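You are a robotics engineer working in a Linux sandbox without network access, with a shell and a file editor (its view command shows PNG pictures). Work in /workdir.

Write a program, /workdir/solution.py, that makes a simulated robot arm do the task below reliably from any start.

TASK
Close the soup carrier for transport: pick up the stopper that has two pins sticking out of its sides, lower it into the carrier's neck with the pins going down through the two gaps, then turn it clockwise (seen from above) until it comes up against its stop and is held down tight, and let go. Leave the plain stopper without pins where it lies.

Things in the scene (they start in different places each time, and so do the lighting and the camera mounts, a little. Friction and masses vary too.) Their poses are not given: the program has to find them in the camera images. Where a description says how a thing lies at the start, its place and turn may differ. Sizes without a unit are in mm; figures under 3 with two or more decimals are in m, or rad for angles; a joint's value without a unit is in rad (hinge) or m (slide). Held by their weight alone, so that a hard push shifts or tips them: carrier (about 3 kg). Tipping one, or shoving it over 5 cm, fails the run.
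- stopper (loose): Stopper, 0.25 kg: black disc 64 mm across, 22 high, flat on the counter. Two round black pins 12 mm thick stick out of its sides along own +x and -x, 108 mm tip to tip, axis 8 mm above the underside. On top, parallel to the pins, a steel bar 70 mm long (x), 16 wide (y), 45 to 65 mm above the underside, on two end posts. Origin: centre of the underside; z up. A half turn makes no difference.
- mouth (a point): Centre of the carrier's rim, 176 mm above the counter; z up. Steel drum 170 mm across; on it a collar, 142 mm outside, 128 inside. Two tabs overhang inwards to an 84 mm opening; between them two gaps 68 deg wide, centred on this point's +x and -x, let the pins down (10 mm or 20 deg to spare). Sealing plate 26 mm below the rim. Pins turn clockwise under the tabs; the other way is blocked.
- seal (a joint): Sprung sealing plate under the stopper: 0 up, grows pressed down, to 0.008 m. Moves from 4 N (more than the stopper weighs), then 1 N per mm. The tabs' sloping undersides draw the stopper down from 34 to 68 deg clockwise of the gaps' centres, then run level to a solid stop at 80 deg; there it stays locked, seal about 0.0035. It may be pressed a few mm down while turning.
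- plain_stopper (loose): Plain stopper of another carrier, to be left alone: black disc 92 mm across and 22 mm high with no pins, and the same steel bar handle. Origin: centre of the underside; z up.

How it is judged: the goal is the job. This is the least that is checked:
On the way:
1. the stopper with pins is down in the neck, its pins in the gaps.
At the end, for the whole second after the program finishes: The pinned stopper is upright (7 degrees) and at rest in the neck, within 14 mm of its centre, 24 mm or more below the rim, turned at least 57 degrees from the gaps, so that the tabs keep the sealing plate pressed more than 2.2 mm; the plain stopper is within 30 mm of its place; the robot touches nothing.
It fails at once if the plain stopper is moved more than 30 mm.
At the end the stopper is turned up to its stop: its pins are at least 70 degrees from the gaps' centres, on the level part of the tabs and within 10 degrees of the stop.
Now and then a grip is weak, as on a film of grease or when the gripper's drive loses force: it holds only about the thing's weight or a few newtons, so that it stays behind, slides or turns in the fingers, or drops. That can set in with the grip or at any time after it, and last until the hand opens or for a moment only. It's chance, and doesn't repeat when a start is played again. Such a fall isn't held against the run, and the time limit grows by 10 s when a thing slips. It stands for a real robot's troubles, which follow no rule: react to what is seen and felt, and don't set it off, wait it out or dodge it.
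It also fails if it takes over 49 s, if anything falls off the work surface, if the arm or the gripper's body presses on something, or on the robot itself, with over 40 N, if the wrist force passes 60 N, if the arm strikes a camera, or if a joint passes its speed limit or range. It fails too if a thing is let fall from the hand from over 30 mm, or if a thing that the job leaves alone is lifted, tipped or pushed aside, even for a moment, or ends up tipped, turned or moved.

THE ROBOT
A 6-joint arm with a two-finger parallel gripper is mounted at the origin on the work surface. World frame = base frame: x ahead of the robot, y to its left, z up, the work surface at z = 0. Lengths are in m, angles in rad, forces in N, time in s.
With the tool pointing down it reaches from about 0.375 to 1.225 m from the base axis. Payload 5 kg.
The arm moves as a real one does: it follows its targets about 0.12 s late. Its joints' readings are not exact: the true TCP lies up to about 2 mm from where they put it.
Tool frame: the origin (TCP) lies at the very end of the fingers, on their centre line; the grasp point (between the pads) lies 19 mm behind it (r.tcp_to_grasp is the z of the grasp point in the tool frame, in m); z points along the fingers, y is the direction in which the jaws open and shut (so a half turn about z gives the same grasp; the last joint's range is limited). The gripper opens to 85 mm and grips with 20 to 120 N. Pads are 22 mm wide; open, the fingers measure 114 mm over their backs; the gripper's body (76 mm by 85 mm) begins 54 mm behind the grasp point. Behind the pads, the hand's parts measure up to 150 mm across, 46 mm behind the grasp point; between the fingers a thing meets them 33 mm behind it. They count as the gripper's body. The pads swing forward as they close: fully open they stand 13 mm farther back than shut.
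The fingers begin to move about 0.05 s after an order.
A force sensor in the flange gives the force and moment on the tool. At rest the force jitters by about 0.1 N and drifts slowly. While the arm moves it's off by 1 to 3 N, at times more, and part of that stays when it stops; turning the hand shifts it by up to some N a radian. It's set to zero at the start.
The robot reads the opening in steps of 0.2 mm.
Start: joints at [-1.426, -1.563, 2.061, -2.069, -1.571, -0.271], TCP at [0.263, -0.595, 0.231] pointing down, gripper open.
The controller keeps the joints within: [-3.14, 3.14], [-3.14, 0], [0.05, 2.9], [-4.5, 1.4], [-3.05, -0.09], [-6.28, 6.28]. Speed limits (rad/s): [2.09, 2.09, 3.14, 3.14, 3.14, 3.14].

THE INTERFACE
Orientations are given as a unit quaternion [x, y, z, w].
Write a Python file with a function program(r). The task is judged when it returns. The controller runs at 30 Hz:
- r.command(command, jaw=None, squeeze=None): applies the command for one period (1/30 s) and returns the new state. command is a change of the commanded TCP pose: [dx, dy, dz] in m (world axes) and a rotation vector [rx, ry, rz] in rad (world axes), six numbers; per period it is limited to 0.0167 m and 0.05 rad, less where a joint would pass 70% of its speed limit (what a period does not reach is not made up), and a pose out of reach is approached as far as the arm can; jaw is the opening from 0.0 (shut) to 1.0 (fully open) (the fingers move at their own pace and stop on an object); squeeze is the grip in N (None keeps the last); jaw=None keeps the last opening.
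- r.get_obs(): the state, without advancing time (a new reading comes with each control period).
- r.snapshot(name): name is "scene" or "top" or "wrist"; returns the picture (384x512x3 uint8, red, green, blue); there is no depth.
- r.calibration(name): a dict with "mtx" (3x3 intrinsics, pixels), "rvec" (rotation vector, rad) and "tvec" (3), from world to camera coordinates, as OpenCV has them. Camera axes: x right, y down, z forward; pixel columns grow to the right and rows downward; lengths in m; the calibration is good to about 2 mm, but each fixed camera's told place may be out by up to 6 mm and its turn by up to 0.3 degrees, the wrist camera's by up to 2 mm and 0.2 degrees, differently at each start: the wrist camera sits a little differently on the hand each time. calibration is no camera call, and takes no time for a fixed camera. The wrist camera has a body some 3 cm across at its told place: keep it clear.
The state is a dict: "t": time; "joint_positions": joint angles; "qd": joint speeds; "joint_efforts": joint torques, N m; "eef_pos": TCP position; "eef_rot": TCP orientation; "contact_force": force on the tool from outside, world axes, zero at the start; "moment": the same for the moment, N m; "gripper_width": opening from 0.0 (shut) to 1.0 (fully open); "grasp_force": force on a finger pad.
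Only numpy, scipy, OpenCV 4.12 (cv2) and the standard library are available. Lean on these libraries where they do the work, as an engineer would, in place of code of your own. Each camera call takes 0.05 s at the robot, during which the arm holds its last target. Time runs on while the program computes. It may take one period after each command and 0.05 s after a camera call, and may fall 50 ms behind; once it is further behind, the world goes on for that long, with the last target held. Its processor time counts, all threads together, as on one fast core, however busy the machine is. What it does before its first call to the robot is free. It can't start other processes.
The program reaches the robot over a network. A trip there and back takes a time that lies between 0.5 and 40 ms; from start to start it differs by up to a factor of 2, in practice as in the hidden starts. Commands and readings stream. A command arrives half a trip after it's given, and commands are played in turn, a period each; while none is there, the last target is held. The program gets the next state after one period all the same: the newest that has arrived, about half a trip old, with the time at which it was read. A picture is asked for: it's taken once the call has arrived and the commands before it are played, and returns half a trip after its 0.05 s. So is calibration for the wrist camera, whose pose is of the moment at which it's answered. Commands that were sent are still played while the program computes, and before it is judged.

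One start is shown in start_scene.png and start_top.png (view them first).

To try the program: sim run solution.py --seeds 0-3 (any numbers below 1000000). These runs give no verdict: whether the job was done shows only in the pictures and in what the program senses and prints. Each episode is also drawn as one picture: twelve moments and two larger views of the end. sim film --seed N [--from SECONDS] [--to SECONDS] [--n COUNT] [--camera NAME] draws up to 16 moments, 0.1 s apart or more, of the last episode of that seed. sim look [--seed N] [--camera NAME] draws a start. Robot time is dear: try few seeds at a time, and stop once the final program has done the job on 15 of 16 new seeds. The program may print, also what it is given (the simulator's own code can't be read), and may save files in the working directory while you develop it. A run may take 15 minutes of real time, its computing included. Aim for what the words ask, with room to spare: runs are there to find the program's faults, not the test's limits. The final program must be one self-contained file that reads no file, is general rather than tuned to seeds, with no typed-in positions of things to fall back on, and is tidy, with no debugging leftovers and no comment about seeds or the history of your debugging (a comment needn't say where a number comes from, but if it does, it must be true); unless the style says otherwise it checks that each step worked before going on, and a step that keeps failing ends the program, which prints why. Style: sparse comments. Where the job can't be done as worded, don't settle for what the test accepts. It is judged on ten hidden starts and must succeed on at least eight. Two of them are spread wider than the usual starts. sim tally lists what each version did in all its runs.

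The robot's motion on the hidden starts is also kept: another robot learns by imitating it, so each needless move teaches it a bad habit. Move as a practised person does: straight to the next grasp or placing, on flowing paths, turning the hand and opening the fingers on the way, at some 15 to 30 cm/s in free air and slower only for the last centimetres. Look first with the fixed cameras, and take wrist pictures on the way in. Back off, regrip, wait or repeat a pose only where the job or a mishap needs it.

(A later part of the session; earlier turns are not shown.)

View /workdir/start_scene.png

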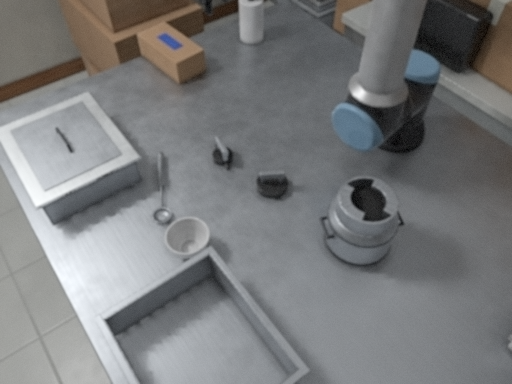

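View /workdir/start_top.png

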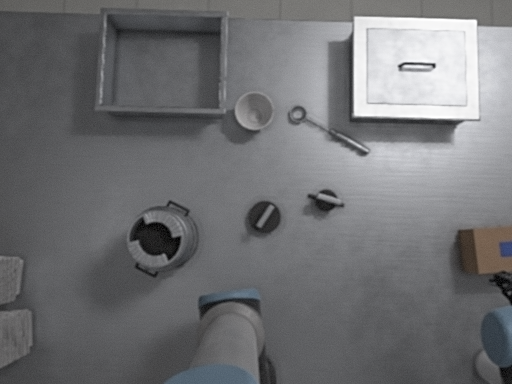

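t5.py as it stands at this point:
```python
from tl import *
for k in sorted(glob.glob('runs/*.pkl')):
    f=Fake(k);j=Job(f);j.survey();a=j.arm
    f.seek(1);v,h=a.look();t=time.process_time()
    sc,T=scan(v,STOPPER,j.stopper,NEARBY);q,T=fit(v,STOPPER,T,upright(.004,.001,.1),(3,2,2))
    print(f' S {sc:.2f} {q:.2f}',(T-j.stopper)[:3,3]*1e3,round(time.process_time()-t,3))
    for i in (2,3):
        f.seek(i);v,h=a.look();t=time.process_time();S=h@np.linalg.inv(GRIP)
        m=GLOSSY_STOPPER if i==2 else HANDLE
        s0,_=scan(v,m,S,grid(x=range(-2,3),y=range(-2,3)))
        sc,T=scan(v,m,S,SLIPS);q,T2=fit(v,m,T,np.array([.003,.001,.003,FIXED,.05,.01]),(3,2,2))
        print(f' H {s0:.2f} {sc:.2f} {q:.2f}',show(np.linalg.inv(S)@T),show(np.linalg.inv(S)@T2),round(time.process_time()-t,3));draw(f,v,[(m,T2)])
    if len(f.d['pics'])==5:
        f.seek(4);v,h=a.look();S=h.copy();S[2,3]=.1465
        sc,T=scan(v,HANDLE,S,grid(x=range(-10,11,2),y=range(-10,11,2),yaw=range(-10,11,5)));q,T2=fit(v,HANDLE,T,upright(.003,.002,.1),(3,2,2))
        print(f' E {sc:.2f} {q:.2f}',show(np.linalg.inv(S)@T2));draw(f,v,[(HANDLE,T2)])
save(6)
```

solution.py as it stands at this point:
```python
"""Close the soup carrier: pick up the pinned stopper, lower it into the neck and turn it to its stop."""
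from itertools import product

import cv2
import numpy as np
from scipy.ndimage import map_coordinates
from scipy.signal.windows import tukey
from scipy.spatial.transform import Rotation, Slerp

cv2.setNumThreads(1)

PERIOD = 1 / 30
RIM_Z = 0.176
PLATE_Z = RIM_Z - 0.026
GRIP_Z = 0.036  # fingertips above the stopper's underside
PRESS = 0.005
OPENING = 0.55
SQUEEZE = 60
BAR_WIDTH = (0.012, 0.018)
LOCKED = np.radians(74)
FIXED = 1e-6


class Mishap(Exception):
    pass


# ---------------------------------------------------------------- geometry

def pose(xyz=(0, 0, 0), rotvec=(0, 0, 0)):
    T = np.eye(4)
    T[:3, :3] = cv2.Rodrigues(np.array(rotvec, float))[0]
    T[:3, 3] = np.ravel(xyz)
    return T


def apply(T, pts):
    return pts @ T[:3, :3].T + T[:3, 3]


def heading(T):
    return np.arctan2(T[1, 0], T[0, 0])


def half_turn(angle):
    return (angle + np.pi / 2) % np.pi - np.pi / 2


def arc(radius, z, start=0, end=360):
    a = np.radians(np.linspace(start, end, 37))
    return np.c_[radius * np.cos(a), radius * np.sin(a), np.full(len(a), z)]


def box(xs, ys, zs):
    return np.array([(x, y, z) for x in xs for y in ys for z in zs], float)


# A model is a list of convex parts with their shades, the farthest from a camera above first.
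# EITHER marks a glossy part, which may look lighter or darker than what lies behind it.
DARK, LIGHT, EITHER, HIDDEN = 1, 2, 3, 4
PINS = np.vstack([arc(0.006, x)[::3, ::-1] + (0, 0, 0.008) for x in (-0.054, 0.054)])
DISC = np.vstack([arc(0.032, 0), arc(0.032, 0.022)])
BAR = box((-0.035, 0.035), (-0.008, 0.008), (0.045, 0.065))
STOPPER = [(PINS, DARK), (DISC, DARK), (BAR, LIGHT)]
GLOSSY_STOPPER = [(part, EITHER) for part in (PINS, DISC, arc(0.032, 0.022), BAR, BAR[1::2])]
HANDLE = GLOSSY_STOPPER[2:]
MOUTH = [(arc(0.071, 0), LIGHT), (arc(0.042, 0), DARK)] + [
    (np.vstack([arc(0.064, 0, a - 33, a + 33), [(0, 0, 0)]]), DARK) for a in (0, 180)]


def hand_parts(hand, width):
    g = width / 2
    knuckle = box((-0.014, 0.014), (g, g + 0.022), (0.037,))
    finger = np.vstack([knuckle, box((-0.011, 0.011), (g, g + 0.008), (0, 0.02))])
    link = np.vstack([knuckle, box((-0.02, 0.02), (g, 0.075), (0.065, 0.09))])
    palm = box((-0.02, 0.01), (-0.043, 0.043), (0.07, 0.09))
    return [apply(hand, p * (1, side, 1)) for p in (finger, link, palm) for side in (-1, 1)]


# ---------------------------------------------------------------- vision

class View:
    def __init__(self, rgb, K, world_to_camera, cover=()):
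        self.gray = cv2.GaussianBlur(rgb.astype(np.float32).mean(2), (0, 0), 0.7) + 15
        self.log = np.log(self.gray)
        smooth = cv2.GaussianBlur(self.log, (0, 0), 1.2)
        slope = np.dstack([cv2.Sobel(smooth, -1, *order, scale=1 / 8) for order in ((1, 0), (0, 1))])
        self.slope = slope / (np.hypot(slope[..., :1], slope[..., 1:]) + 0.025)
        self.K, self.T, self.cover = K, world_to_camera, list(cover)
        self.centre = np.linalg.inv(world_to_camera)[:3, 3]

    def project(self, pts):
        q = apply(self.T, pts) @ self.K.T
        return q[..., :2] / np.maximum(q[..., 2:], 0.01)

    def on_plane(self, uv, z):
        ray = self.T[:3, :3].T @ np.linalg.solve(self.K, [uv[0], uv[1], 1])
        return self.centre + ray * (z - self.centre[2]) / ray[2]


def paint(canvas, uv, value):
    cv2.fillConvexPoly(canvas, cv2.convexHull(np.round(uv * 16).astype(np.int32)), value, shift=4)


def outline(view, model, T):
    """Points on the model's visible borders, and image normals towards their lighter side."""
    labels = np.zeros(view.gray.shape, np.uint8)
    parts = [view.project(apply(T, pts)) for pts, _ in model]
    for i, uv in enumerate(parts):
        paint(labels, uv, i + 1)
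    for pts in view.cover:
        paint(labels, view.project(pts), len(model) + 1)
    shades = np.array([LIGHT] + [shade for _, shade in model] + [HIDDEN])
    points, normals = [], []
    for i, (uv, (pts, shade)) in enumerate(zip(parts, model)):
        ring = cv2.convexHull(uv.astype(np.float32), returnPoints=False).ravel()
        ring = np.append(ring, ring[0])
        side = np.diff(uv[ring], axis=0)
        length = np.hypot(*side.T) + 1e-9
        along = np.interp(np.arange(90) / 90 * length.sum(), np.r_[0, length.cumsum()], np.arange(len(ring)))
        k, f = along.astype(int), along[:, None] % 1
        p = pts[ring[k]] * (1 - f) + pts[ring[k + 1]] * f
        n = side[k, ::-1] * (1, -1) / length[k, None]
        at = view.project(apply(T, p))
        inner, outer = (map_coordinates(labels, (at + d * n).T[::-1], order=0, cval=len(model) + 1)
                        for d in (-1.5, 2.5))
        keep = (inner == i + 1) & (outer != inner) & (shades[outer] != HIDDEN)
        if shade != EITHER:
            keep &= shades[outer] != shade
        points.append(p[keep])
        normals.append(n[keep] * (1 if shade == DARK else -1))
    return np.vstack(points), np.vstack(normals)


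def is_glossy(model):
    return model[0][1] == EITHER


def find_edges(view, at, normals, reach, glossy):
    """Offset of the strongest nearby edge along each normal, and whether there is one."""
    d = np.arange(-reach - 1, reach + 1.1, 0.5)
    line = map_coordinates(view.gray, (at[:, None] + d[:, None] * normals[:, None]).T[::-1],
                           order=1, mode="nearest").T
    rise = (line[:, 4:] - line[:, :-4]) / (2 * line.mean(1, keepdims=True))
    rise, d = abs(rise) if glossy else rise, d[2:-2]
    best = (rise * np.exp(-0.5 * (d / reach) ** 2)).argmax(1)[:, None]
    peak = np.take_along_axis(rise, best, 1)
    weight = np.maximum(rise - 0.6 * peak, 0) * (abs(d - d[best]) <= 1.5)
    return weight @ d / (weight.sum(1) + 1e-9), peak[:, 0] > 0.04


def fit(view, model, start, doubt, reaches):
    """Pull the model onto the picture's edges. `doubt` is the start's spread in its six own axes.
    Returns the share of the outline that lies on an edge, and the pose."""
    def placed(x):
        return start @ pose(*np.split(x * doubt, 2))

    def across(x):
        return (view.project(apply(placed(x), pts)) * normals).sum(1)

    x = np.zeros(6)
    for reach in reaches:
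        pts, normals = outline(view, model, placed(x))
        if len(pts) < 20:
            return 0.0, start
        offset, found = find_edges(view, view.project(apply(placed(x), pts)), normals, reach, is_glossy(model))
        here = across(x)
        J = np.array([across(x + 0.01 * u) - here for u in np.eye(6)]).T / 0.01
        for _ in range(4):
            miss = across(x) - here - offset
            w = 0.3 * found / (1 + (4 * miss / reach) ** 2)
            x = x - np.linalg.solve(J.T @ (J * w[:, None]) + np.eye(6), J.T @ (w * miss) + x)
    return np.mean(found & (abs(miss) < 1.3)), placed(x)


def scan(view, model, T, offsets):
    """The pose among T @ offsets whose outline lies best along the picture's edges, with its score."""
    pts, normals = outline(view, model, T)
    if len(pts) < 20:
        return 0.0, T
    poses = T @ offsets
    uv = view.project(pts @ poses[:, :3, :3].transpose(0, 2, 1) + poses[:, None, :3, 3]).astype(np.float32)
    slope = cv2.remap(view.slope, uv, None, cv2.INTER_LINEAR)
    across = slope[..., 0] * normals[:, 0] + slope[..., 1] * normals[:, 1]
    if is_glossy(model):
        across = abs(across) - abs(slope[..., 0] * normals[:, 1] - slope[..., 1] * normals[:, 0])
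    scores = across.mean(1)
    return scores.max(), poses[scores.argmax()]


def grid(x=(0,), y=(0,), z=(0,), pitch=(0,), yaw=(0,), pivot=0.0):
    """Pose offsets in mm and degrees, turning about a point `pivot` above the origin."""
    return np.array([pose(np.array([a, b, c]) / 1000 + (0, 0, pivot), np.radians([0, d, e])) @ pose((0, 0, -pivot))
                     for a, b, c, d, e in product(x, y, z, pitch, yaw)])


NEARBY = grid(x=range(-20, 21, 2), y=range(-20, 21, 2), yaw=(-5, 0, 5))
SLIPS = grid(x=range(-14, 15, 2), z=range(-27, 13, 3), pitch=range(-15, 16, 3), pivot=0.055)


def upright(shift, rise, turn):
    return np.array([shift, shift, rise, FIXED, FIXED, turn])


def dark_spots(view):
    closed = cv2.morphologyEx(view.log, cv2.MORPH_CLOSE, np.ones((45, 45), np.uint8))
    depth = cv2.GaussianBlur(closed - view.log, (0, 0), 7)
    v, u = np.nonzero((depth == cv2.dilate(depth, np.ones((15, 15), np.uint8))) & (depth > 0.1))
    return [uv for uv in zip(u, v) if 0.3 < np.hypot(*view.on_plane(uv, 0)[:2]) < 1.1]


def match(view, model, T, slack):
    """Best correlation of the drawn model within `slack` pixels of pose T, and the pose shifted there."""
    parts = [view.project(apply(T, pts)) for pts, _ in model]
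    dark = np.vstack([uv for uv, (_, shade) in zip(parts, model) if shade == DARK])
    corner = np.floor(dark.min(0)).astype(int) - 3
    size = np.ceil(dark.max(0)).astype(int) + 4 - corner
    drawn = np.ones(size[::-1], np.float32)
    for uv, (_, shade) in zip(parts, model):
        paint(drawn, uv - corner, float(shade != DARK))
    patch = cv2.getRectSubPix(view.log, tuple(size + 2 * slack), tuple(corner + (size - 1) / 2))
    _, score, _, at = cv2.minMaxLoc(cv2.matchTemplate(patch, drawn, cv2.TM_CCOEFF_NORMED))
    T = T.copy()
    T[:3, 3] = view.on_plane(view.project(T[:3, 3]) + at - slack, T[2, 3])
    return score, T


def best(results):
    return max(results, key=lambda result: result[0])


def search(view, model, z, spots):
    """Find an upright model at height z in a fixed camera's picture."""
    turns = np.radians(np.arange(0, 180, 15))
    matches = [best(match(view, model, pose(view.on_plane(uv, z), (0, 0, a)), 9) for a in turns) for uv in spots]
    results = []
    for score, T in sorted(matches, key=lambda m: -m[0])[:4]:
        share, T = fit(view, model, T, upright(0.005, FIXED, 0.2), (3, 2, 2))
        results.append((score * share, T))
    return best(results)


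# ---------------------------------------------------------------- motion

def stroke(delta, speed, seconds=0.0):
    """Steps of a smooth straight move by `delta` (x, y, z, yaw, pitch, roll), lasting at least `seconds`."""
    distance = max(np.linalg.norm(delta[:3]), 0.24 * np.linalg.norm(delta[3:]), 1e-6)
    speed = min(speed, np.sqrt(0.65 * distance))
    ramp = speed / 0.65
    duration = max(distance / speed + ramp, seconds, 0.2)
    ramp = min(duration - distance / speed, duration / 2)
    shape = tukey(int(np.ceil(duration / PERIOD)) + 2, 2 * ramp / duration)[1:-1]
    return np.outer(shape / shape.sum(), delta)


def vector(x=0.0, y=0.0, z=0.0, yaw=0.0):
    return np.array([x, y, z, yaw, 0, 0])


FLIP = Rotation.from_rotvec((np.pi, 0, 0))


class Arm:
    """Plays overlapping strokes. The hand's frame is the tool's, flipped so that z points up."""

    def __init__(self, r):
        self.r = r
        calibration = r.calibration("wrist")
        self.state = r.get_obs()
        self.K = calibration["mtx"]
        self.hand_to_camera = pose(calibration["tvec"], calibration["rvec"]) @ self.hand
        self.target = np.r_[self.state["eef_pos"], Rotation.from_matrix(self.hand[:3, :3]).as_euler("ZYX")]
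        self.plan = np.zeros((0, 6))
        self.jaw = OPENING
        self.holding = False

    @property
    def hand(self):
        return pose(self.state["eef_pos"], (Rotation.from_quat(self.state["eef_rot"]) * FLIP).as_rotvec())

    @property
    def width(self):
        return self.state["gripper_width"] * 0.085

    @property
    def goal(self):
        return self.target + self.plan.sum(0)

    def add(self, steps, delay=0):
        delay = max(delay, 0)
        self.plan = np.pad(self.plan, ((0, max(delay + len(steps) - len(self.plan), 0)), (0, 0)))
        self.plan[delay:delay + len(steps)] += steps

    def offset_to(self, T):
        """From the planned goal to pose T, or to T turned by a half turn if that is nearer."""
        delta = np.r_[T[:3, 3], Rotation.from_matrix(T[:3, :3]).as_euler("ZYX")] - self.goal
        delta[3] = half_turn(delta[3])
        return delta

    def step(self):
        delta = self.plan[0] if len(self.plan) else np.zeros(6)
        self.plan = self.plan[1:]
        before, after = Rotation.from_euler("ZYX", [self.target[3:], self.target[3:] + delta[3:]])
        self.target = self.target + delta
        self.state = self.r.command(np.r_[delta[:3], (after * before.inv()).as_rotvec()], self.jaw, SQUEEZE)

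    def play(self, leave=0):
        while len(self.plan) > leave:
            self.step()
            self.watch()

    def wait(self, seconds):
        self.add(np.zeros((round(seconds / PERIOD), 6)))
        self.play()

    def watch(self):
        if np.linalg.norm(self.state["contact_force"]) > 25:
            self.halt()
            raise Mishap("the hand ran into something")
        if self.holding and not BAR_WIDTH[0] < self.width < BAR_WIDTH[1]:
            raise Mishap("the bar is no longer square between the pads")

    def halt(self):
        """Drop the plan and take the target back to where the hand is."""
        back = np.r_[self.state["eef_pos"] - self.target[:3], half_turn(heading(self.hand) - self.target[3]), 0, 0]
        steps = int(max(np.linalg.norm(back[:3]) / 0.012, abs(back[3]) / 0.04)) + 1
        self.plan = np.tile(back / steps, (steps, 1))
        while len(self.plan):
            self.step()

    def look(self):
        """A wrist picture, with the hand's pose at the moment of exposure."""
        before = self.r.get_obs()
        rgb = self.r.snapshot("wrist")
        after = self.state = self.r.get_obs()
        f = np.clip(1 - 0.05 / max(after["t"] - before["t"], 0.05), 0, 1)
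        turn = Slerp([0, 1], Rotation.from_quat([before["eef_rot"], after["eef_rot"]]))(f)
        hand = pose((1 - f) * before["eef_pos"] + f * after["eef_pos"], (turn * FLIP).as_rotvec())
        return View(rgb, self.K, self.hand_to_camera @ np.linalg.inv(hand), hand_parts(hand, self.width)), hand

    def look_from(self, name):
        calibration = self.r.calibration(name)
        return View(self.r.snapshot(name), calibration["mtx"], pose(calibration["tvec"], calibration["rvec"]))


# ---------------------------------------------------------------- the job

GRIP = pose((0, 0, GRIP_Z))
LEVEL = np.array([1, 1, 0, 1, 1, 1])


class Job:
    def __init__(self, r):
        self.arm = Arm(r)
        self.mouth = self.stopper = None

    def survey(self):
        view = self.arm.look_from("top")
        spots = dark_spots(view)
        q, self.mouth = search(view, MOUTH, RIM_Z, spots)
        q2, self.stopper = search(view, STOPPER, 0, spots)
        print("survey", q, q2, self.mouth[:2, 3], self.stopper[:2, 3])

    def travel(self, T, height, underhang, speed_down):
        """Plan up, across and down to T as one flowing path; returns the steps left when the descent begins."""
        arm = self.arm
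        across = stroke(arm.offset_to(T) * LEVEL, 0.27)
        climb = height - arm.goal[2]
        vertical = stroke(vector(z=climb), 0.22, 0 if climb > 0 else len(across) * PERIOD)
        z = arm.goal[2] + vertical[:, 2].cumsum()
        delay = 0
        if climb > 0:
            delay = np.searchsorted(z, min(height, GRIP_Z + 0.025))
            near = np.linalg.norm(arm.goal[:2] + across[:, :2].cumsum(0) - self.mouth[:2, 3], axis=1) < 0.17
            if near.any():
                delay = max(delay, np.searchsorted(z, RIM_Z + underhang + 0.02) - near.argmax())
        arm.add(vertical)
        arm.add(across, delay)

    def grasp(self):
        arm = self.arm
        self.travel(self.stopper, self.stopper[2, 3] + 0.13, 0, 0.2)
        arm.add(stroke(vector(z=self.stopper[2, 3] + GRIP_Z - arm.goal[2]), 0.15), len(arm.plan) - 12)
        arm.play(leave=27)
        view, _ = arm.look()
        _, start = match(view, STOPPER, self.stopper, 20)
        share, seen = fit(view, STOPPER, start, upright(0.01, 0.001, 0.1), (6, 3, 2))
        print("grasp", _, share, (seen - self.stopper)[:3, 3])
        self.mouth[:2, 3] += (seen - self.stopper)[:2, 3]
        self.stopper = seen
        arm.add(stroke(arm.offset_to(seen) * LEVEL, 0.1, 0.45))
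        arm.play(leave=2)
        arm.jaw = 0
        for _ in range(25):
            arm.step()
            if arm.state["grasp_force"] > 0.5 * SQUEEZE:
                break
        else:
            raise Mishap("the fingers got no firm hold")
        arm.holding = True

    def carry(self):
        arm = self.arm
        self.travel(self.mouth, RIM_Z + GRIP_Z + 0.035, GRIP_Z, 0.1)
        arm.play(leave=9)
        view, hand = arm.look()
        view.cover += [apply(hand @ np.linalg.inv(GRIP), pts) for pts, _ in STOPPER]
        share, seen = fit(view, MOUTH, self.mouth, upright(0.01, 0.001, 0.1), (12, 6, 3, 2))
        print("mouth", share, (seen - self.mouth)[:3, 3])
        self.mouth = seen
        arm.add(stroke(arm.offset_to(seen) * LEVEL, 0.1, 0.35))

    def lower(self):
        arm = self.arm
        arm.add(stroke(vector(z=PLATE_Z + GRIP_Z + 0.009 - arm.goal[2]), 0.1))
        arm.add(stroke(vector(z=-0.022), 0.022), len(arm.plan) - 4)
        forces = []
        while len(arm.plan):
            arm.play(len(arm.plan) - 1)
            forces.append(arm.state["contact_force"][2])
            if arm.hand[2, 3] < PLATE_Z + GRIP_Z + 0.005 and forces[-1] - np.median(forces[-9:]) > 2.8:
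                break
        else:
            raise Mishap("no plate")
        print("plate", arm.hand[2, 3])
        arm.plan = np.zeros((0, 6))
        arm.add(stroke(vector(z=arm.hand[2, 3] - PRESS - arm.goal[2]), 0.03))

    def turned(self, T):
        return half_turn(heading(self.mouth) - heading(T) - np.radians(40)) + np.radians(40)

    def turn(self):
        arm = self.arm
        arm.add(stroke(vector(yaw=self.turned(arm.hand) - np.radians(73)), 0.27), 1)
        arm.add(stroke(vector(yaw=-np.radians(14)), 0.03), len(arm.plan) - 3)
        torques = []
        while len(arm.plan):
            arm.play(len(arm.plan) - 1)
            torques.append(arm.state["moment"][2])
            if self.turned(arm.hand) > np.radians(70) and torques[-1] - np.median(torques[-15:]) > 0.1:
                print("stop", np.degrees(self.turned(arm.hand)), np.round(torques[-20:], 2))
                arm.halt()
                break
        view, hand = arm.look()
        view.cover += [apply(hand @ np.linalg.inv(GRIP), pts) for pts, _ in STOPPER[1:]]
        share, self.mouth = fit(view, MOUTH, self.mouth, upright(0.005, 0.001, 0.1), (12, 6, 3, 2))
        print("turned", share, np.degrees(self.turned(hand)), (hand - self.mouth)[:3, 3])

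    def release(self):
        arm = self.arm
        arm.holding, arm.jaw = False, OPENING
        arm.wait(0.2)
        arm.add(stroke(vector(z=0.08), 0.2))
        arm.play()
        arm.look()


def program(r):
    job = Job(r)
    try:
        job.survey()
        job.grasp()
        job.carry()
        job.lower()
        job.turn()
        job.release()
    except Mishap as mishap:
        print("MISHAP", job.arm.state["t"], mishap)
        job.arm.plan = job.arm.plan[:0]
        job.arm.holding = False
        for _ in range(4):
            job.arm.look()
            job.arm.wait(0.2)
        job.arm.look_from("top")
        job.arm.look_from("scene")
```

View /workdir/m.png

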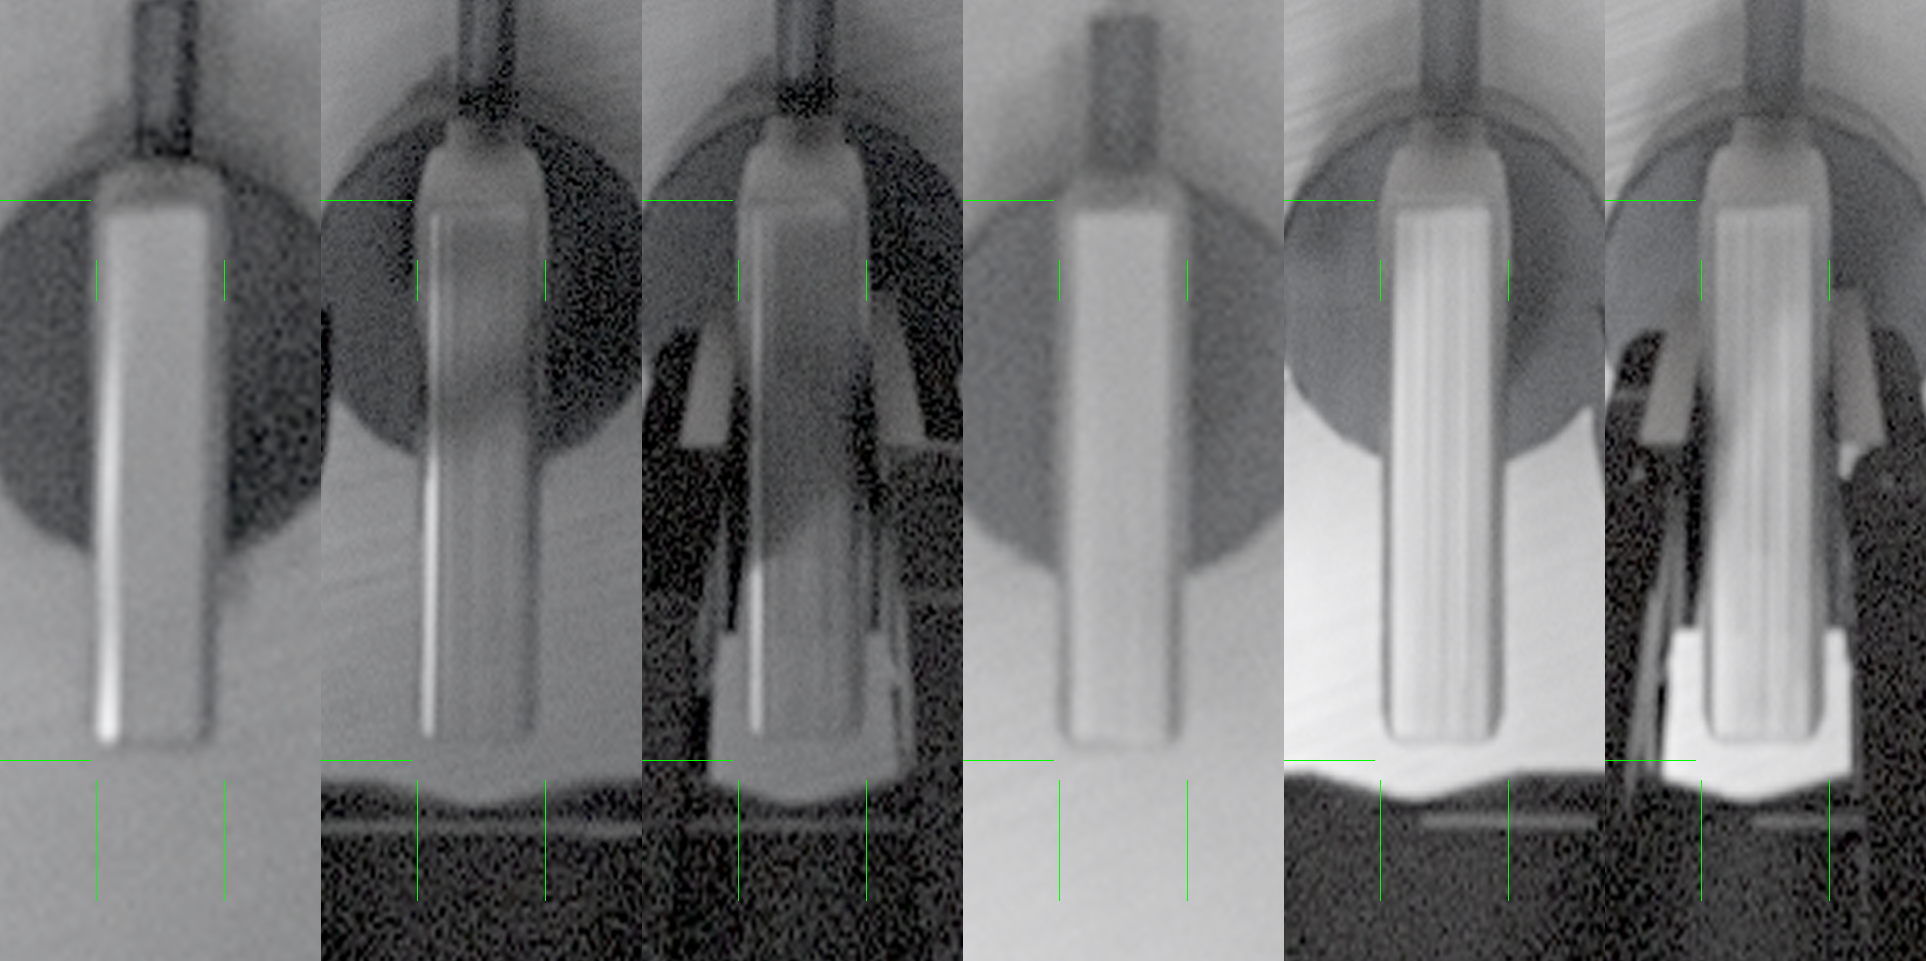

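```bash
cd /workdir; python3 - <<'E'
s=open('solution.py').read()
s=s.replace('''BAR = box((-0.035, 0.035), (-0.008, 0.008), (0.045, 0.065))
''','''BAR_TOP = box((-0.0335, 0.0335), (-0.0063, 0.0063), (0.065,))
BAR = np.vstack([BAR_TOP, BAR_TOP - (0, 0, 0.02), box((-0.0345, 0.0345), (-0.0078, 0.0078), (0.0475, 0.0625))])
''')
s=s.replace("BAR[1::2]","BAR_TOP").replace("g = width / 2","g = width / 2 + 0.001").replace("box((-0.02, 0.01),","box((-0.02, 0.001),")
s=s.replace("arc(0.032, 0.022)","arc(0.031, 0.022)").replace("DISC = np.vstack([arc(0.032, 0), arc(0.031, 0.022)])","DISC = np.vstack([arc(0.031, 0), arc(0.032, 0.002), arc(0.032, 0.02), arc(0.031, 0.022)])")
open('solution.py','w').write(s)
E
python3 t5.py | grep -v survey
```

View /workdir/m.png

```text
 S 0.67 0.83 [ 0.5  6.9 -0.4] 0.024
 H 0.43 0.46 0.58 [ -1.1  -0.  -11.9] [ 0. -3.  0.] [-0.6  0.5 -9.5] [-0.  -2.7  0.1] 0.078
 H 0.47 0.50 0.72 [ 6.9 -0.   6.1] [-0. -3. -0.] [6.1 0.1 4.7] [-0.  -2.8  0.3] 0.037
 E 0.59 0.78 [1.2 0.1 0.6] [-0.  -0.   0.5]
 S 0.72 0.90 [ 5.7  0.4 -0.3] 0.015
 H 0.45 0.48 0.72 [ 0.  0. -3.] [0. 0. 0.] [-0.3  0.5 -3.4] [0.  0.2 0.3] 0.042
 H 0.38 0.40 0.45 [ 10.2  -0.  -25.1] [ -0. -15.   0.] [ 11.8  -0.3 -22.1] [ -0.  -15.3   0.1] 0.034
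 E 0.62 0.66 [2.  0.3 0.4] [ 0.  -0.   0.7]
 S 0.69 0.82 [ 0.4  2.6 -0.1] 0.016
 H 0.44 0.45 0.62 [-0.9  0.   0.1] [-0.  3. -0.] [-1.4  0.6 -1.6] [0.  3.3 0.2] 0.045
 H 0.46 0.44 0.56 [22.2  0.  13.9] [  0. -15.   0.] [21.   0.1 14.1] [  0.  -13.7  -0.2] 0.034
 E 0.61 0.82 [2.4 1.4 0.5] [-0.   0.  -1.1]
 S 0.78 0.94 [ 1.8 -1.5 -0.4] 0.013
 H 0.31 0.38 0.72 [-6.  0. -3.] [ 0.  0. -0.] [-6.1 -0.2 -3. ] [-0.   0.  -0.1] 0.048
 H 0.42 0.49 0.58 [  3.4   0.  -13.8] [  0. -12.   0.] [  3.7  -0.1 -13.4] [ -0.  -11.3   0.1] 0.031
 E 0.62 0.75 [-2.8 -0.1  1.6] [-0.   0.  -0.3]
 S 0.71 0.80 [-7.7  1.8 -0.2] 0.014
 H 0.39 0.39 0.68 [2. 0. 3.] [-0.  0.  0.] [1.4 0.4 1.8] [-0.   0.2  0.1] 0.048
 H 0.50 0.52 0.81 [-0.  0. -3.] [ 0. -0. -0.] [ 0.2  0.3 -2. ] [-0.   0.3 -0.1] 0.031
 E 0.62 0.83 [ 1.2  0.3 -0.2] [-0.  -0.   0.2]
 S 0.77 0.94 [ 1.5  4.4 -0.2] 0.013
 H 0.13 0.39 0.71 [-17.7   0.   -8.7] [-0.  6. -0.] [-17.1  -0.5  -5.4] [0.  7.8 0.4] 0.043
 H 0.16 0.47 0.61 [-6.3 -0.  -2.7] [-0. -6. -0.] [-6.  -0.6 -1.4] [-0.  -5.3  0. ] 0.028
```

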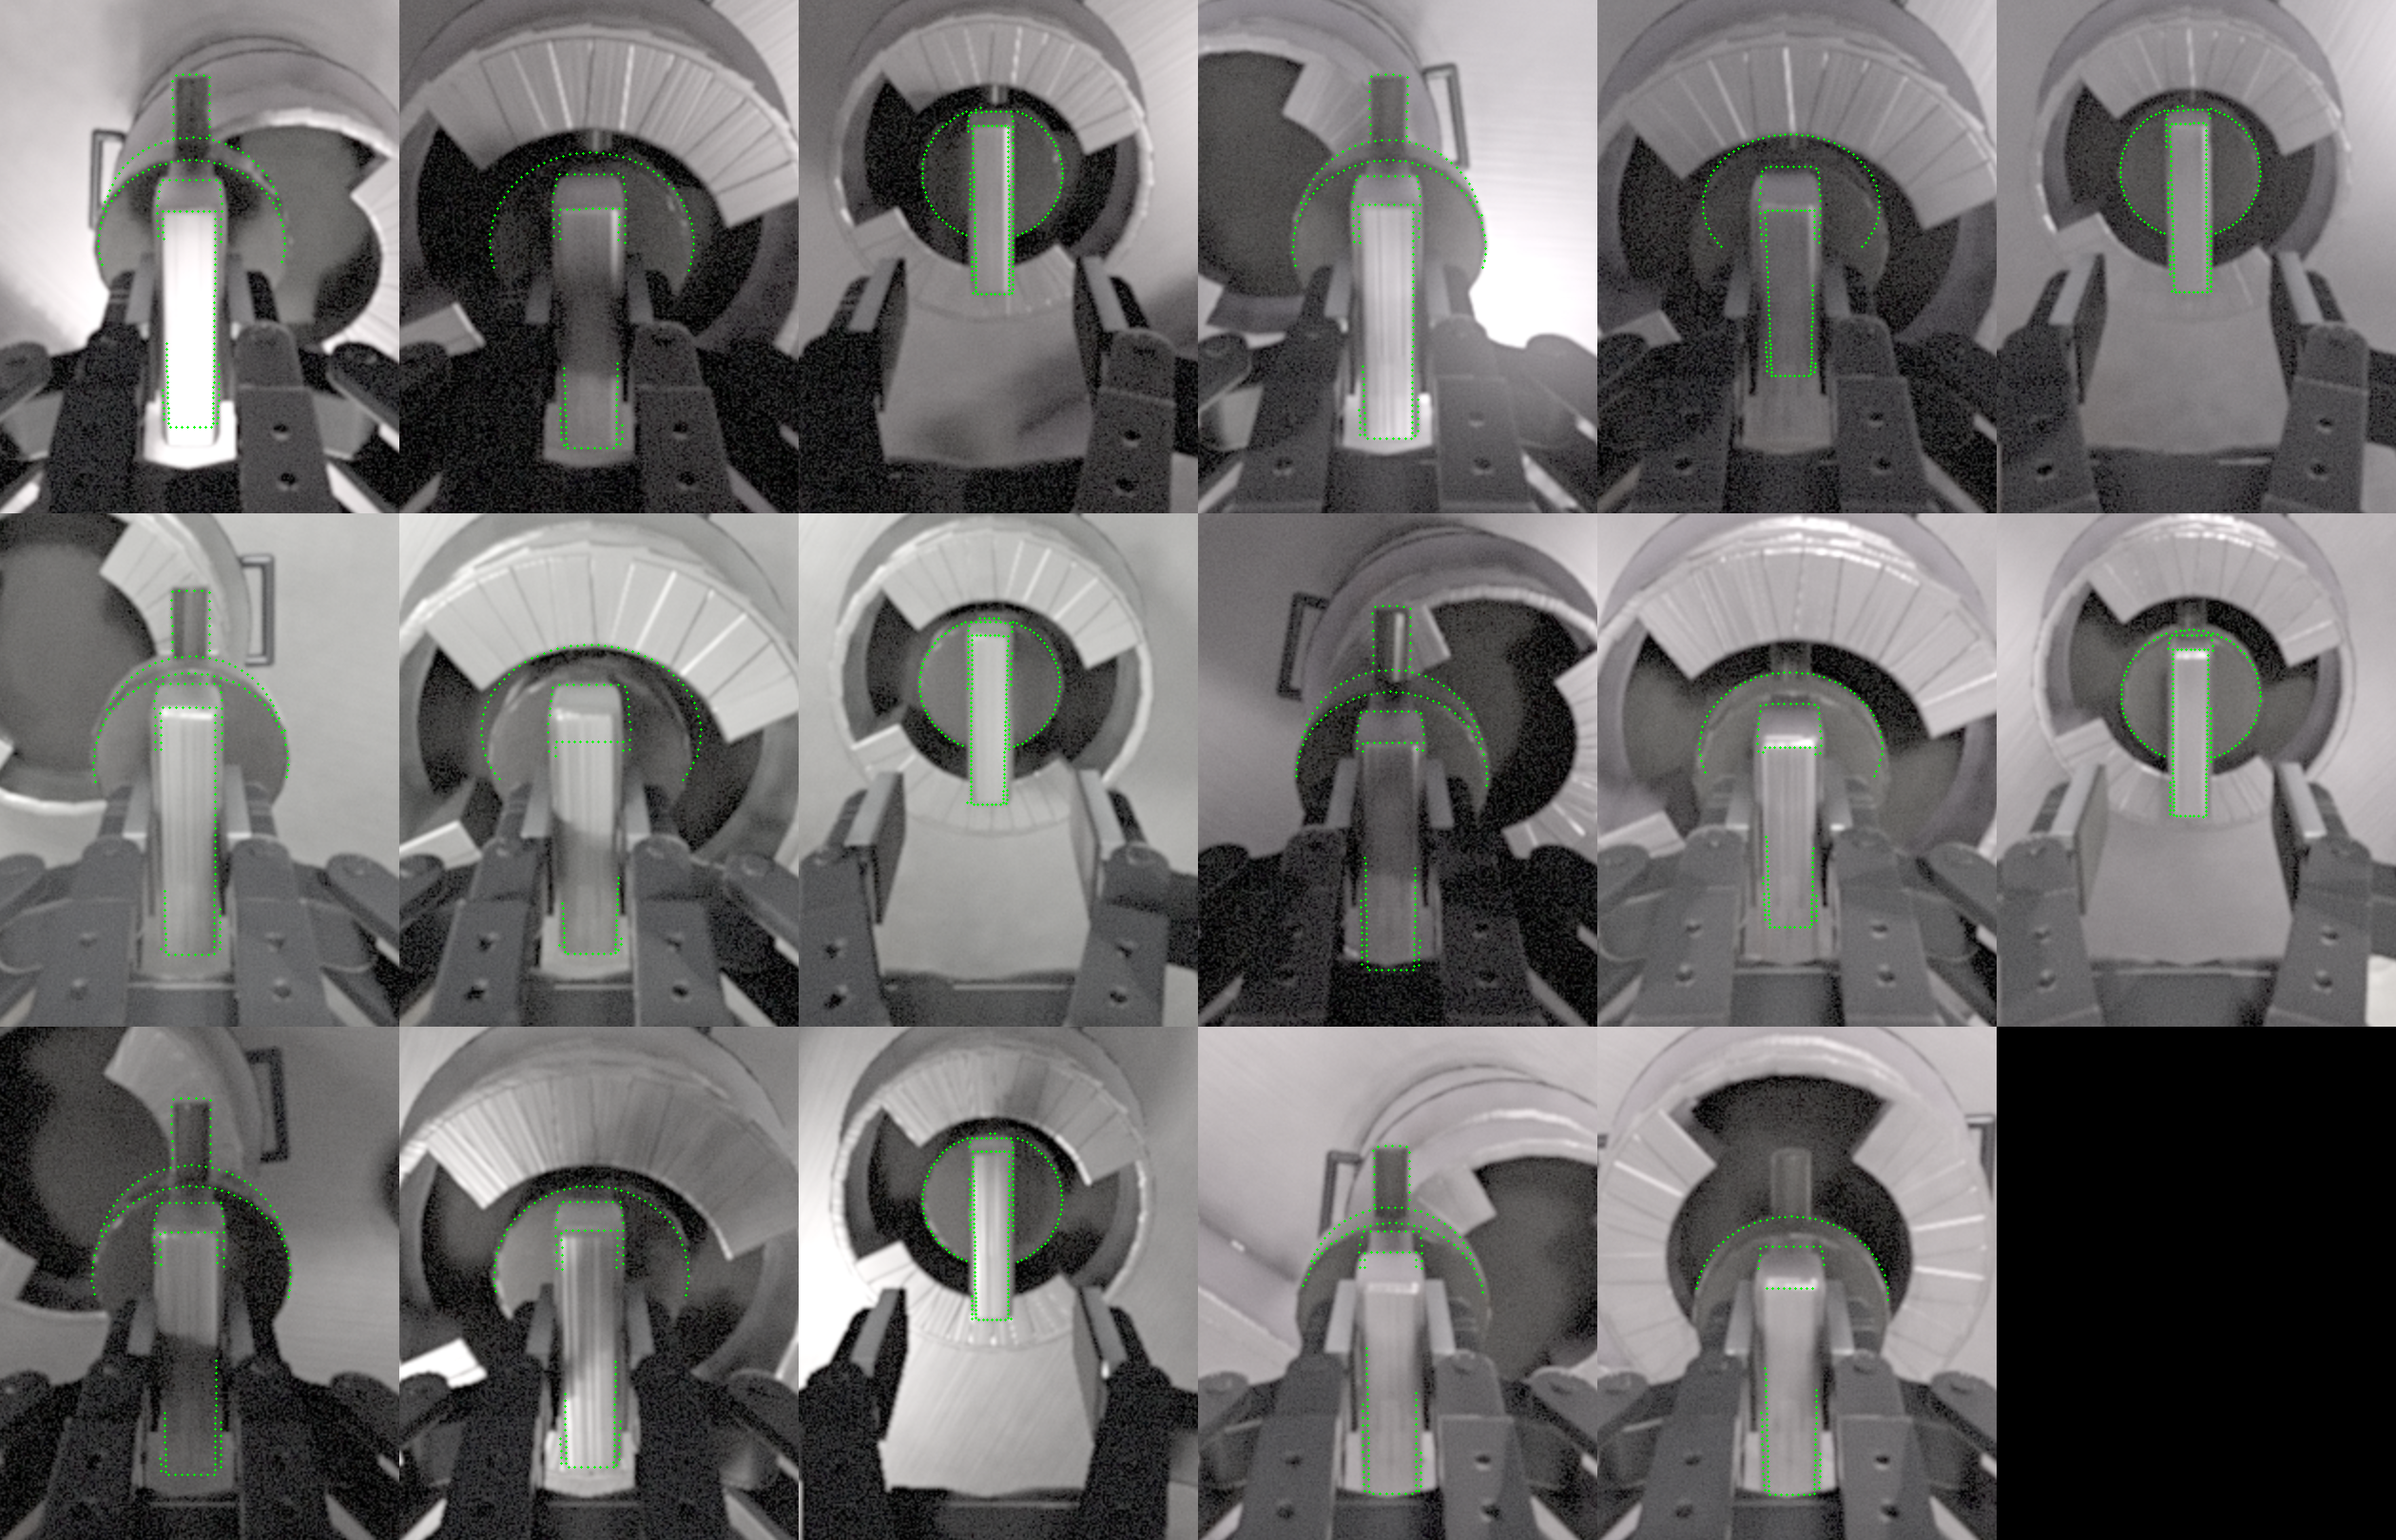

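```bash
cd /workdir; python3 - <<'E'
s=open('solution.py').read()
s=s[:s.index("GRIP = pose((0, 0, GRIP_Z))")]
s=s.replace('''NEARBY = grid(x=range(-20, 21, 2), y=range(-20, 21, 2), yaw=(-5, 0, 5))
SLIPS = grid(x=range(-14, 15, 2), z=range(-27, 13, 3), pitch=range(-15, 16, 3), pivot=0.055)
''','''NEARBY = grid(x=range(-20, 21, 2), y=range(-20, 21, 2), yaw=(-5, 0, 5))
IN_NECK = grid(x=range(-12, 13, 2), y=range(-12, 13, 2))
STILL = grid(x=(-1, 0, 1), y=(-1, 0, 1), z=(-1.5, 0))
SLIPS = grid(x=range(-14, 15, 2), z=range(-24, 1, 3), pitch=range(-12, 13, 3), pivot=0.055)
''')
s=s.replace('''def dark_spots(''','''def track(view, model, T, offsets=NEARBY, rise=0.001):
    """Find an upright model close to pose T in a wrist picture."""
    return fit(view, model, scan(view, model, T, offsets)[1], upright(0.004, rise, 0.1), (4, 3, 2))


def dark_spots(''')
s+='''GRIP = pose((0, 0, GRIP_Z))
ACROSS = np.array([1, 1, 0, 1, 1, 1])


class Job:
    def __init__(self, r):
        self.arm = Arm(r)
        self.mouth = self.stopper = None
        self.held = np.linalg.inv(GRIP)  # the stopper in the hand's frame

    def off_centre(self, T):
        return np.linalg.norm((T - self.mouth)[:2, 3])

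    def in_neck(self):
        return self.off_centre(self.stopper) < 0.014 and self.stopper[2, 3] < PLATE_Z + 0.006

    def turned(self, T):
        """How far T's x axis stands clockwise of the gaps' centres."""
        return half_turn(heading(self.mouth) - heading(T) - np.radians(35)) + np.radians(35)

    def survey(self):
        for name in ("top", "scene"):
            view = self.arm.look_from(name)
            spots = dark_spots(view)
            mouth_score, self.mouth = search(view, MOUTH, RIM_Z, spots)
            stopper_score, self.stopper = search(view, STOPPER, 0, spots)
            print("DBG survey", mouth_score, stopper_score, self.mouth[:2, 3], self.stopper[:2, 3])
            if min(mouth_score, stopper_score) > 0.5:
                return
        raise Mishap("the fixed cameras don't show both the carrier and the pinned stopper")

    def travel(self, T, height):
        """Plan one flowing move to above T that clears the carrier and the things on the counter."""
        arm = self.arm
        start = arm.goal
        across = stroke(arm.offset_to(T) * ACROSS, 0.27)
        climbing = height > start[2]
        vertical = stroke(vector(z=height - start[2]), 0.22, 0 if climbing else len(across) * PERIOD)
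        delay = 0
        if climbing:
            z = start[2] + vertical[:, 2].cumsum()
            delay = np.searchsorted(z, GRIP_Z + 0.025)
            near = np.linalg.norm(start[:2] + across[:, :2].cumsum(0) - self.mouth[:2, 3], axis=1) < 0.17
            if near.any():
                delay = max(delay, np.searchsorted(z, RIM_Z + GRIP_Z + 0.02) - near.argmax())
        arm.add(vertical)
        arm.add(across, delay)

    def approach(self):
        arm = self.arm
        self.travel(self.stopper, self.stopper[2, 3] + 0.15)
        arm.add(stroke(vector(z=self.stopper[2, 3] + GRIP_Z - arm.goal[2]), 0.16), len(arm.plan) - 10)
        while np.linalg.norm(arm.plan[:, :2].sum(0)) > 0.004:
            arm.play(len(arm.plan) - 1)
        share, seen = track(arm.look()[0], STOPPER, self.stopper)
        print("DBG approach", share, (seen - self.stopper)[:3, 3])
        if share < 0.5:
            raise Mishap("the wrist camera doesn't show the stopper where it was expected")
        self.stopper = seen
        arm.add(stroke(arm.offset_to(seen) * ACROSS, 0.1, 0.35))

    def grasp(self):
        arm = self.arm
        arm.play(leave=1)
        arm.jaw = 0
        for _ in range(20):
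            arm.step()
            if arm.state["grasp_force"] > 0.5 * SQUEEZE:
                break
        else:
            raise Mishap("the fingers got no firm hold")
        arm.holding = True
        arm.watch()
        view, hand = arm.look()
        expected = hand @ np.linalg.inv(GRIP)
        share, seen = fit(view, HANDLE if self.in_neck() else STOPPER, expected, upright(0.002, FIXED, FIXED), (4, 3, 2))
        self.held = np.linalg.inv(hand) @ (seen if share > 0.5 else expected)
        print("DBG held", share, self.held[:3, 3])

    def check_hold(self, view, hand):
        """Update the stopper's place in the hand if the picture shows that it has slipped."""
        still, _ = scan(view, GLOSSY_STOPPER, hand @ self.held, STILL)
        slipped, seen = scan(view, GLOSSY_STOPPER, hand @ self.held, SLIPS)
        print("DBG hold", still, slipped, (np.linalg.inv(hand) @ seen)[:3, 3], np.degrees(np.arcsin(seen[2, 0])))
        if slipped > still + 0.08:
            print("The stopper has slipped in the fingers.")
            self.held = np.linalg.inv(hand) @ seen

    def carry(self):
        arm = self.arm
        self.travel(self.mouth, RIM_Z + GRIP_Z + 0.035)
        arm.play(leave=5)
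        view, hand = arm.look()
        self.check_hold(view, hand)
        view.cover += [apply(hand @ self.held, pts) for pts, _ in STOPPER]
        share, seen = track(view, MOUTH, self.mouth)
        print("DBG mouth", share, (seen - self.mouth)[:3, 3])
        if share < 0.55:
            raise Mishap("the wrist camera doesn't show the mouth where it was expected")
        self.mouth = seen
        shift = arm.offset_to(seen) * ACROSS
        shift[:2] -= (pose(rotvec=(0, 0, arm.goal[3] + shift[3])) @ self.held)[:2, 3]
        arm.add(stroke(shift, 0.1, 0.35))

    def lower(self):
        """Go down until the sealing plate is felt, and press it in."""
        arm = self.arm
        slow_from = PLATE_Z - self.held[2, 3] + 0.008
        arm.add(stroke(vector(z=slow_from - arm.goal[2]), 0.08), len(arm.plan) - 8)
        arm.add(stroke(vector(z=PLATE_Z + GRIP_Z - 0.007 - slow_from), 0.022), len(arm.plan) - 4)
        forces = []
        while len(arm.plan):
            arm.play(len(arm.plan) - 1)
            forces.append(arm.state["contact_force"][2])
            z = arm.hand[2, 3]
            needed = 2.8 if z < slow_from - 0.003 else 4.2
            if z < RIM_Z + GRIP_Z + 0.012 and forces[-1] - np.median(forces[-9:]) > needed:
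                print("DBG plate", z, np.round(forces[-9:], 1))
                arm.plan = arm.plan[:0]
                travel = z - PRESS - arm.goal[2]
                arm.add(stroke(vector(z=travel), 0.03) if travel < 0 else vector(z=travel)[None])
                return
        raise Mishap("the sealing plate wasn't felt")

    def press(self):
        """Press down a stopper that was taken hold of inside the neck."""
        drawn_down = np.interp(np.degrees(self.turned(self.stopper)), (45, 68), (0, 0.0035))
        self.arm.add(stroke(vector(z=drawn_down - PRESS), 0.03))

    def turn(self):
        """Turn clockwise, slowly over the last degrees, until the torque jumps."""
        arm = self.arm
        start = self.turned(arm.hand)
        quick = max(np.radians(73) - start, 0)
        arm.add(stroke(vector(yaw=-quick), 0.25), 1)
        arm.add(stroke(vector(yaw=start + quick - np.radians(86)), 0.03), len(arm.plan) - 3)
        torques = []
        while len(arm.plan):
            arm.play(len(arm.plan) - 1)
            torques.append(arm.state["moment"][2])
            if torques[-1] - np.median(torques[-15:]) > (0.1 if len(torques) > 20 else 0.22):
                print("DBG stop", np.degrees(self.turned(arm.hand)), np.round(torques[-6:], 2))
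                arm.halt()
                return

    def let_go(self):
        arm = self.arm
        arm.holding, arm.jaw = False, OPENING
        arm.wait(0.2)

    def find_in_neck(self):
        """Withdraw upwards, and on the way look for the stopper in the neck."""
        arm = self.arm
        arm.add(stroke(vector(z=max(PLATE_Z + 0.11 - arm.goal[2], 0)), 0.2))
        arm.play(leave=2)
        view, hand = arm.look()
        share, mouth = best(track(view, MOUTH, self.mouth @ pose(rotvec=(0, 0, a)), IN_NECK) for a in (0, -0.2))
        if share > 0.5:
            self.mouth = mouth
        seat = self.mouth @ pose((0, 0, PLATE_Z - RIM_Z - 0.002))
        score, T = best(scan(view, HANDLE, seat @ pose(rotvec=(0, 0, -a)), IN_NECK) for a in np.radians(range(-25, 86, 6)))
        share2, T = fit(view, HANDLE, T, upright(0.003, 0.002, 0.1), (3, 2, 2))
        print("DBG neck", share, score, share2, np.degrees(self.turned(T)), (T - self.mouth)[:3, 3])
        self.stopper = T
        return score > 0.42 and share > 0.5


def program(r):
    job = Job(r)
    try:
        job.survey()
        job.approach()
        job.grasp()
        job.carry()
        job.lower()
        job.turn()
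        job.let_go()
        job.find_in_neck()
        job.arm.play()
    except Mishap as mishap:
        print("MISHAP", job.arm.state["t"], mishap)
        job.arm.plan = job.arm.plan[:0]
        job.arm.holding = False
        for _ in range(4):
            job.arm.look()
            job.arm.wait(0.2)
        job.arm.look_from("top")
        job.arm.look_from("scene")
'''
s=s.replace('cv2.setNumThreads(1)\n','cv2.setNumThreads(1)\nnp.set_printoptions(precision=4, suppress=True)  # DBG\n')
open('solution.py','w').write(s)
E
cat > go.sh <<'E'
cat solution.py $2 wrap.txt > dev.py; sim run dev.py --seeds $1 | grep -v "drawn, picture\|printed:" | sed 's/(forces smoothed.*limit)//; s/DBG //; s/\(\.[0-9][0-9][0-9][0-9]\)[0-9]*/\1/g' | tee -a all.log
E
mkdir old; mv runs/* old; sh go.sh 5-14
```

```text
seed 5: ran (11.68 s, 0.42 s of it while the program computed)
  peaks : {'wrist_N': 7.03, 'joint_speed': 0.46}
    survey 0.8047 0.7590 [0.4768 0.1191] [ 0.5177 -0.0948]
    approach 0.5424 [ 0.0028 -0.0028 -0.0004]
    held 0.5666 [-0.0018  0.0003 -0.036 ]
    hold 0.4461 0.3488 [-0.0029  0.0003 -0.0449] 3.0187
    mouth 1.0 [ 0.0006 -0.0012  0.0001]
    plate 0.1861 [-3.  -2.1 -2.2 -2.2 -1.6 -2.2 -2.  -1.8  1.8]
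    stop 74.3560 [0.22 0.22 0.25 0.25 0.3  0.33]
    neck 0.9172 0.5640 0.7376 73.9249 [-0.0024 -0.001  -0.0261]
    KEY 183607_58
seed 6: ran (12.2 s, 0.39 s of it while the program computed)
  peaks : {'wrist_N': 6.33, 'joint_speed': 0.34}
    survey 0.8518 0.7806 [0.5891 0.2673] [ 0.6496 -0.1883]
    approach 0.8766 [ 0.0019  0.0028 -0.0006]
    held 0.7934 [-0.0011 -0.     -0.036 ]
    hold 0.4920 0.4298 [-0.0002 -0.     -0.0419] 3.0157
    mouth 1.0 [0.0053 0.0037 0.0001]
    plate 0.1861 [-2.5 -1.5 -1.6 -0.9 -1.4 -1.4 -1.6 -1.7  1.7]
    stop 77.1942 [-0.08 -0.1  -0.08 -0.05 -0.02  0.03]
    neck 0.8972 0.6332 0.7111 76.3971 [-0.0005  0.0012 -0.0266]
    KEY 371269_201
seed 7: ran (12.12 s, 0.62 s of it while the program computed)
  peaks : {'wrist_N': 5.29, 'joint_speed': 0.32}
    survey 0.7947 0.7637 [0.4836 0.2658] [ 0.5209 -0.3039]
    approach 0.7666 [ 0.0014  0.0016 -0.0004]
    held 0.4680 [ 0.    -0.    -0.036]
    hold 0.4144 0.4096 [-0.0029 -0.     -0.0389] -3.0268
    mouth 0.9368 [ 0.002   0.0039 -0.0001]
    plate 0.1861 [-2.9 -2.7 -2.6 -2.5 -2.4 -2.2 -2.7 -2.8  0.5]
    stop 76.7275 [0.09 0.09 0.11 0.14 0.15 0.21]
    neck 0.8904 0.6433 0.7654 76.6673 [ 0.0012 -0.0016 -0.0273]
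    KEY 175932_540
seed 8: ran (11.75 s, 0.47 s of it while the program computed)
  peaks : {'wrist_N': 6.35, 'joint_speed': 0.32}
    survey 0.8430 0.8103 [0.3933 0.2406] [ 0.5133 -0.1797]
    approach 0.7254 [ 0.0014  0.0046 -0.0005]
    held 0.6195 [-0.0008  0.0012 -0.036 ]
    hold 0.5327 0.5222 [ 0.0001  0.0012 -0.0389] 2.9884
    mouth 0.9215 [-0.0016  0.0028 -0.0002]
    plate 0.1891 [-1.6 -2.3 -2.5 -2.3 -2.6 -1.8 -1.7  0.9  2.2]
    stop 77.1968 [0.06 0.07 0.07 0.08 0.1  0.19]
    neck 0.8767 0.6049 0.6790 76.6765 [ 0.002  -0.0007 -0.0273]
    KEY 492594_252
seed 9: ran (11.57 s, 0.39 s of it while the program computed)
  peaks : {'wrist_N': 4.4, 'joint_speed': 0.32}
    survey 0.7771 0.7590 [0.567  0.2717] [0.6018 0.054 ]
    approach 0.8311 [-0.0066 -0.0014 -0.0005]
    held 0.7173 [-0.0009 -0.0002 -0.036 ]
    hold 0.4194 0.3152 [-0.0049 -0.0002 -0.048 ] 0.0134
    mouth 0.9692 [-0.0066 -0.0008  0.0003]
    plate 0.1861 [-2.7 -2.4 -2.4 -2.6 -2.4 -2.  -2.1 -2.4  1. ]
    stop 62.6720 [0.02 0.02 0.02 0.01 0.03 0.14]
    neck 0.9178 0.5642 0.8045 64.4113 [-0.0013 -0.0001 -0.0273]
    KEY 72015_89
seed 10: ran (11.17 s, 0.35 s of it while the program computed)
  peaks : {'wrist_N': 6.35, 'joint_speed': 0.35}
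    survey 0.8529 0.8276 [0.5555 0.1562] [ 0.502  -0.2732]
    approach 0.8311 [ 0.0035 -0.0012 -0.0003]
    held 0.4945 [ 0.     0.    -0.036]
    hold 0.4641 0.3844 [-0.0043  0.     -0.0417] 6.0173
    mouth 0.9841 [ 0.0035 -0.0005 -0.0001]
    plate 0.1862 [-2.5 -1.9 -1.6 -1.7 -1.7 -2.2 -1.7 -1.8  1.8]
    stop 75.3194 [0.11 0.11 0.13 0.13 0.2  0.25]
    neck 0.9054 0.6091 0.8318 75.6938 [ 0.003  -0.0017 -0.0286]
    KEY 438370_49
seed 11: ran (11.36 s, 0.38 s of it while the program computed)
  peaks : {'wrist_N': 7.47, 'joint_speed': 0.32}
    survey 0.8249 0.8519 [0.4624 0.1585] [ 0.5671 -0.136 ]
    approach 0.8116 [ 0.0079  0.0041 -0.0005]
    held 0.6236 [-0.     -0.0003 -0.036 ]
    hold 0.4684 0.4674 [-0.     -0.0003 -0.036 ] -0.0274
    mouth 0.9605 [ 0.0047  0.0023 -0.0004]
    plate 0.1859 [-3.1 -2.7 -3.  -2.3 -2.2 -2.  -2.1 -2.3  1.6]
    stop 74.9097 [0.1  0.09 0.11 0.15 0.18 0.22]
    neck 0.8896 0.6012 0.7956 75.8330 [-0.0013 -0.0018 -0.0276]
    KEY 20347_11
seed 12: ran (11.57 s, 0.41 s of it while the program computed)
  peaks : {'wrist_N': 6.19, 'joint_speed': 0.49}
    survey 0.8425 0.7856 [0.5769 0.1504] [ 0.5911 -0.1681]
    approach 0.7973 [ 0.0011 -0.0013 -0.0001]
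    held 0.4782 [ 0.    -0.    -0.036]
    hold 0.4286 0.4539 [ 0.002 -0.    -0.036] 0.0181
    mouth 0.9848 [ 0.0009 -0.002  -0.    ]
    plate 0.1860 [-2.  -1.8 -1.2 -1.2 -2.  -2.  -1.5 -1.5  1.9]
    stop 76.7877 [0.07 0.08 0.1  0.12 0.17 0.24]
    neck 0.9115 0.6567 0.8430 76.9044 [-0.0008  0.002  -0.028 ]
    KEY 279877_858
seed 13: ran (11.71 s, 0.34 s of it while the program computed)
  peaks : {'wrist_N': 7.42, 'joint_speed': 0.32}
    survey 0.7906 0.8237 [0.6078 0.3636] [ 0.6228 -0.154 ]
    approach 0.8896 [-0.005  -0.0029 -0.0005]
    held 0.8586 [-0.0015 -0.0008 -0.036 ]
    hold 0.4430 0.3879 [ 0.0005 -0.0008 -0.036 ] -0.0257
    mouth 0.9529 [-0.003  -0.0018  0.0004]
    plate 0.1896 [-1.7 -1.7 -1.5 -2.4 -2.7 -2.  -1.8 -1.7  1.4]
    stop 73.2221 [0.07 0.07 0.08 0.08 0.14 0.21]
    neck 0.9379 0.6018 0.7089 73.2317 [ 0.0003  0.0036 -0.0311]
    KEY 95239_466
seed 14: ran (12.14 s, 0.42 s of it while the program computed)
  peaks : {'wrist_N': 6.69, 'joint_speed': 0.32}
    survey 0.8347 0.7029 [0.5215 0.2224] [0.5062 0.0121]
    approach 0.7662 [ 0.0034 -0.0045 -0.0004]
    held 0.6413 [-0.0012 -0.0004 -0.036 ]
    hold 0.4133 0.3891 [-0.0012 -0.0004 -0.036 ] 0.0077
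    mouth 1.0 [ 0.0047 -0.0039  0.    ]
    plate 0.1855 [-2.4 -2.3 -2.  -1.8 -1.7 -1.9 -2.2  0.1  2.5]
    stop 76.9609 [0.08 0.12 0.1  0.15 0.17 0.21]
    neck 0.9319 0.6198 0.8008 77.3317 [ 0.0013 -0.0004 -0.0303]
    KEY 357637_3
10 run
```

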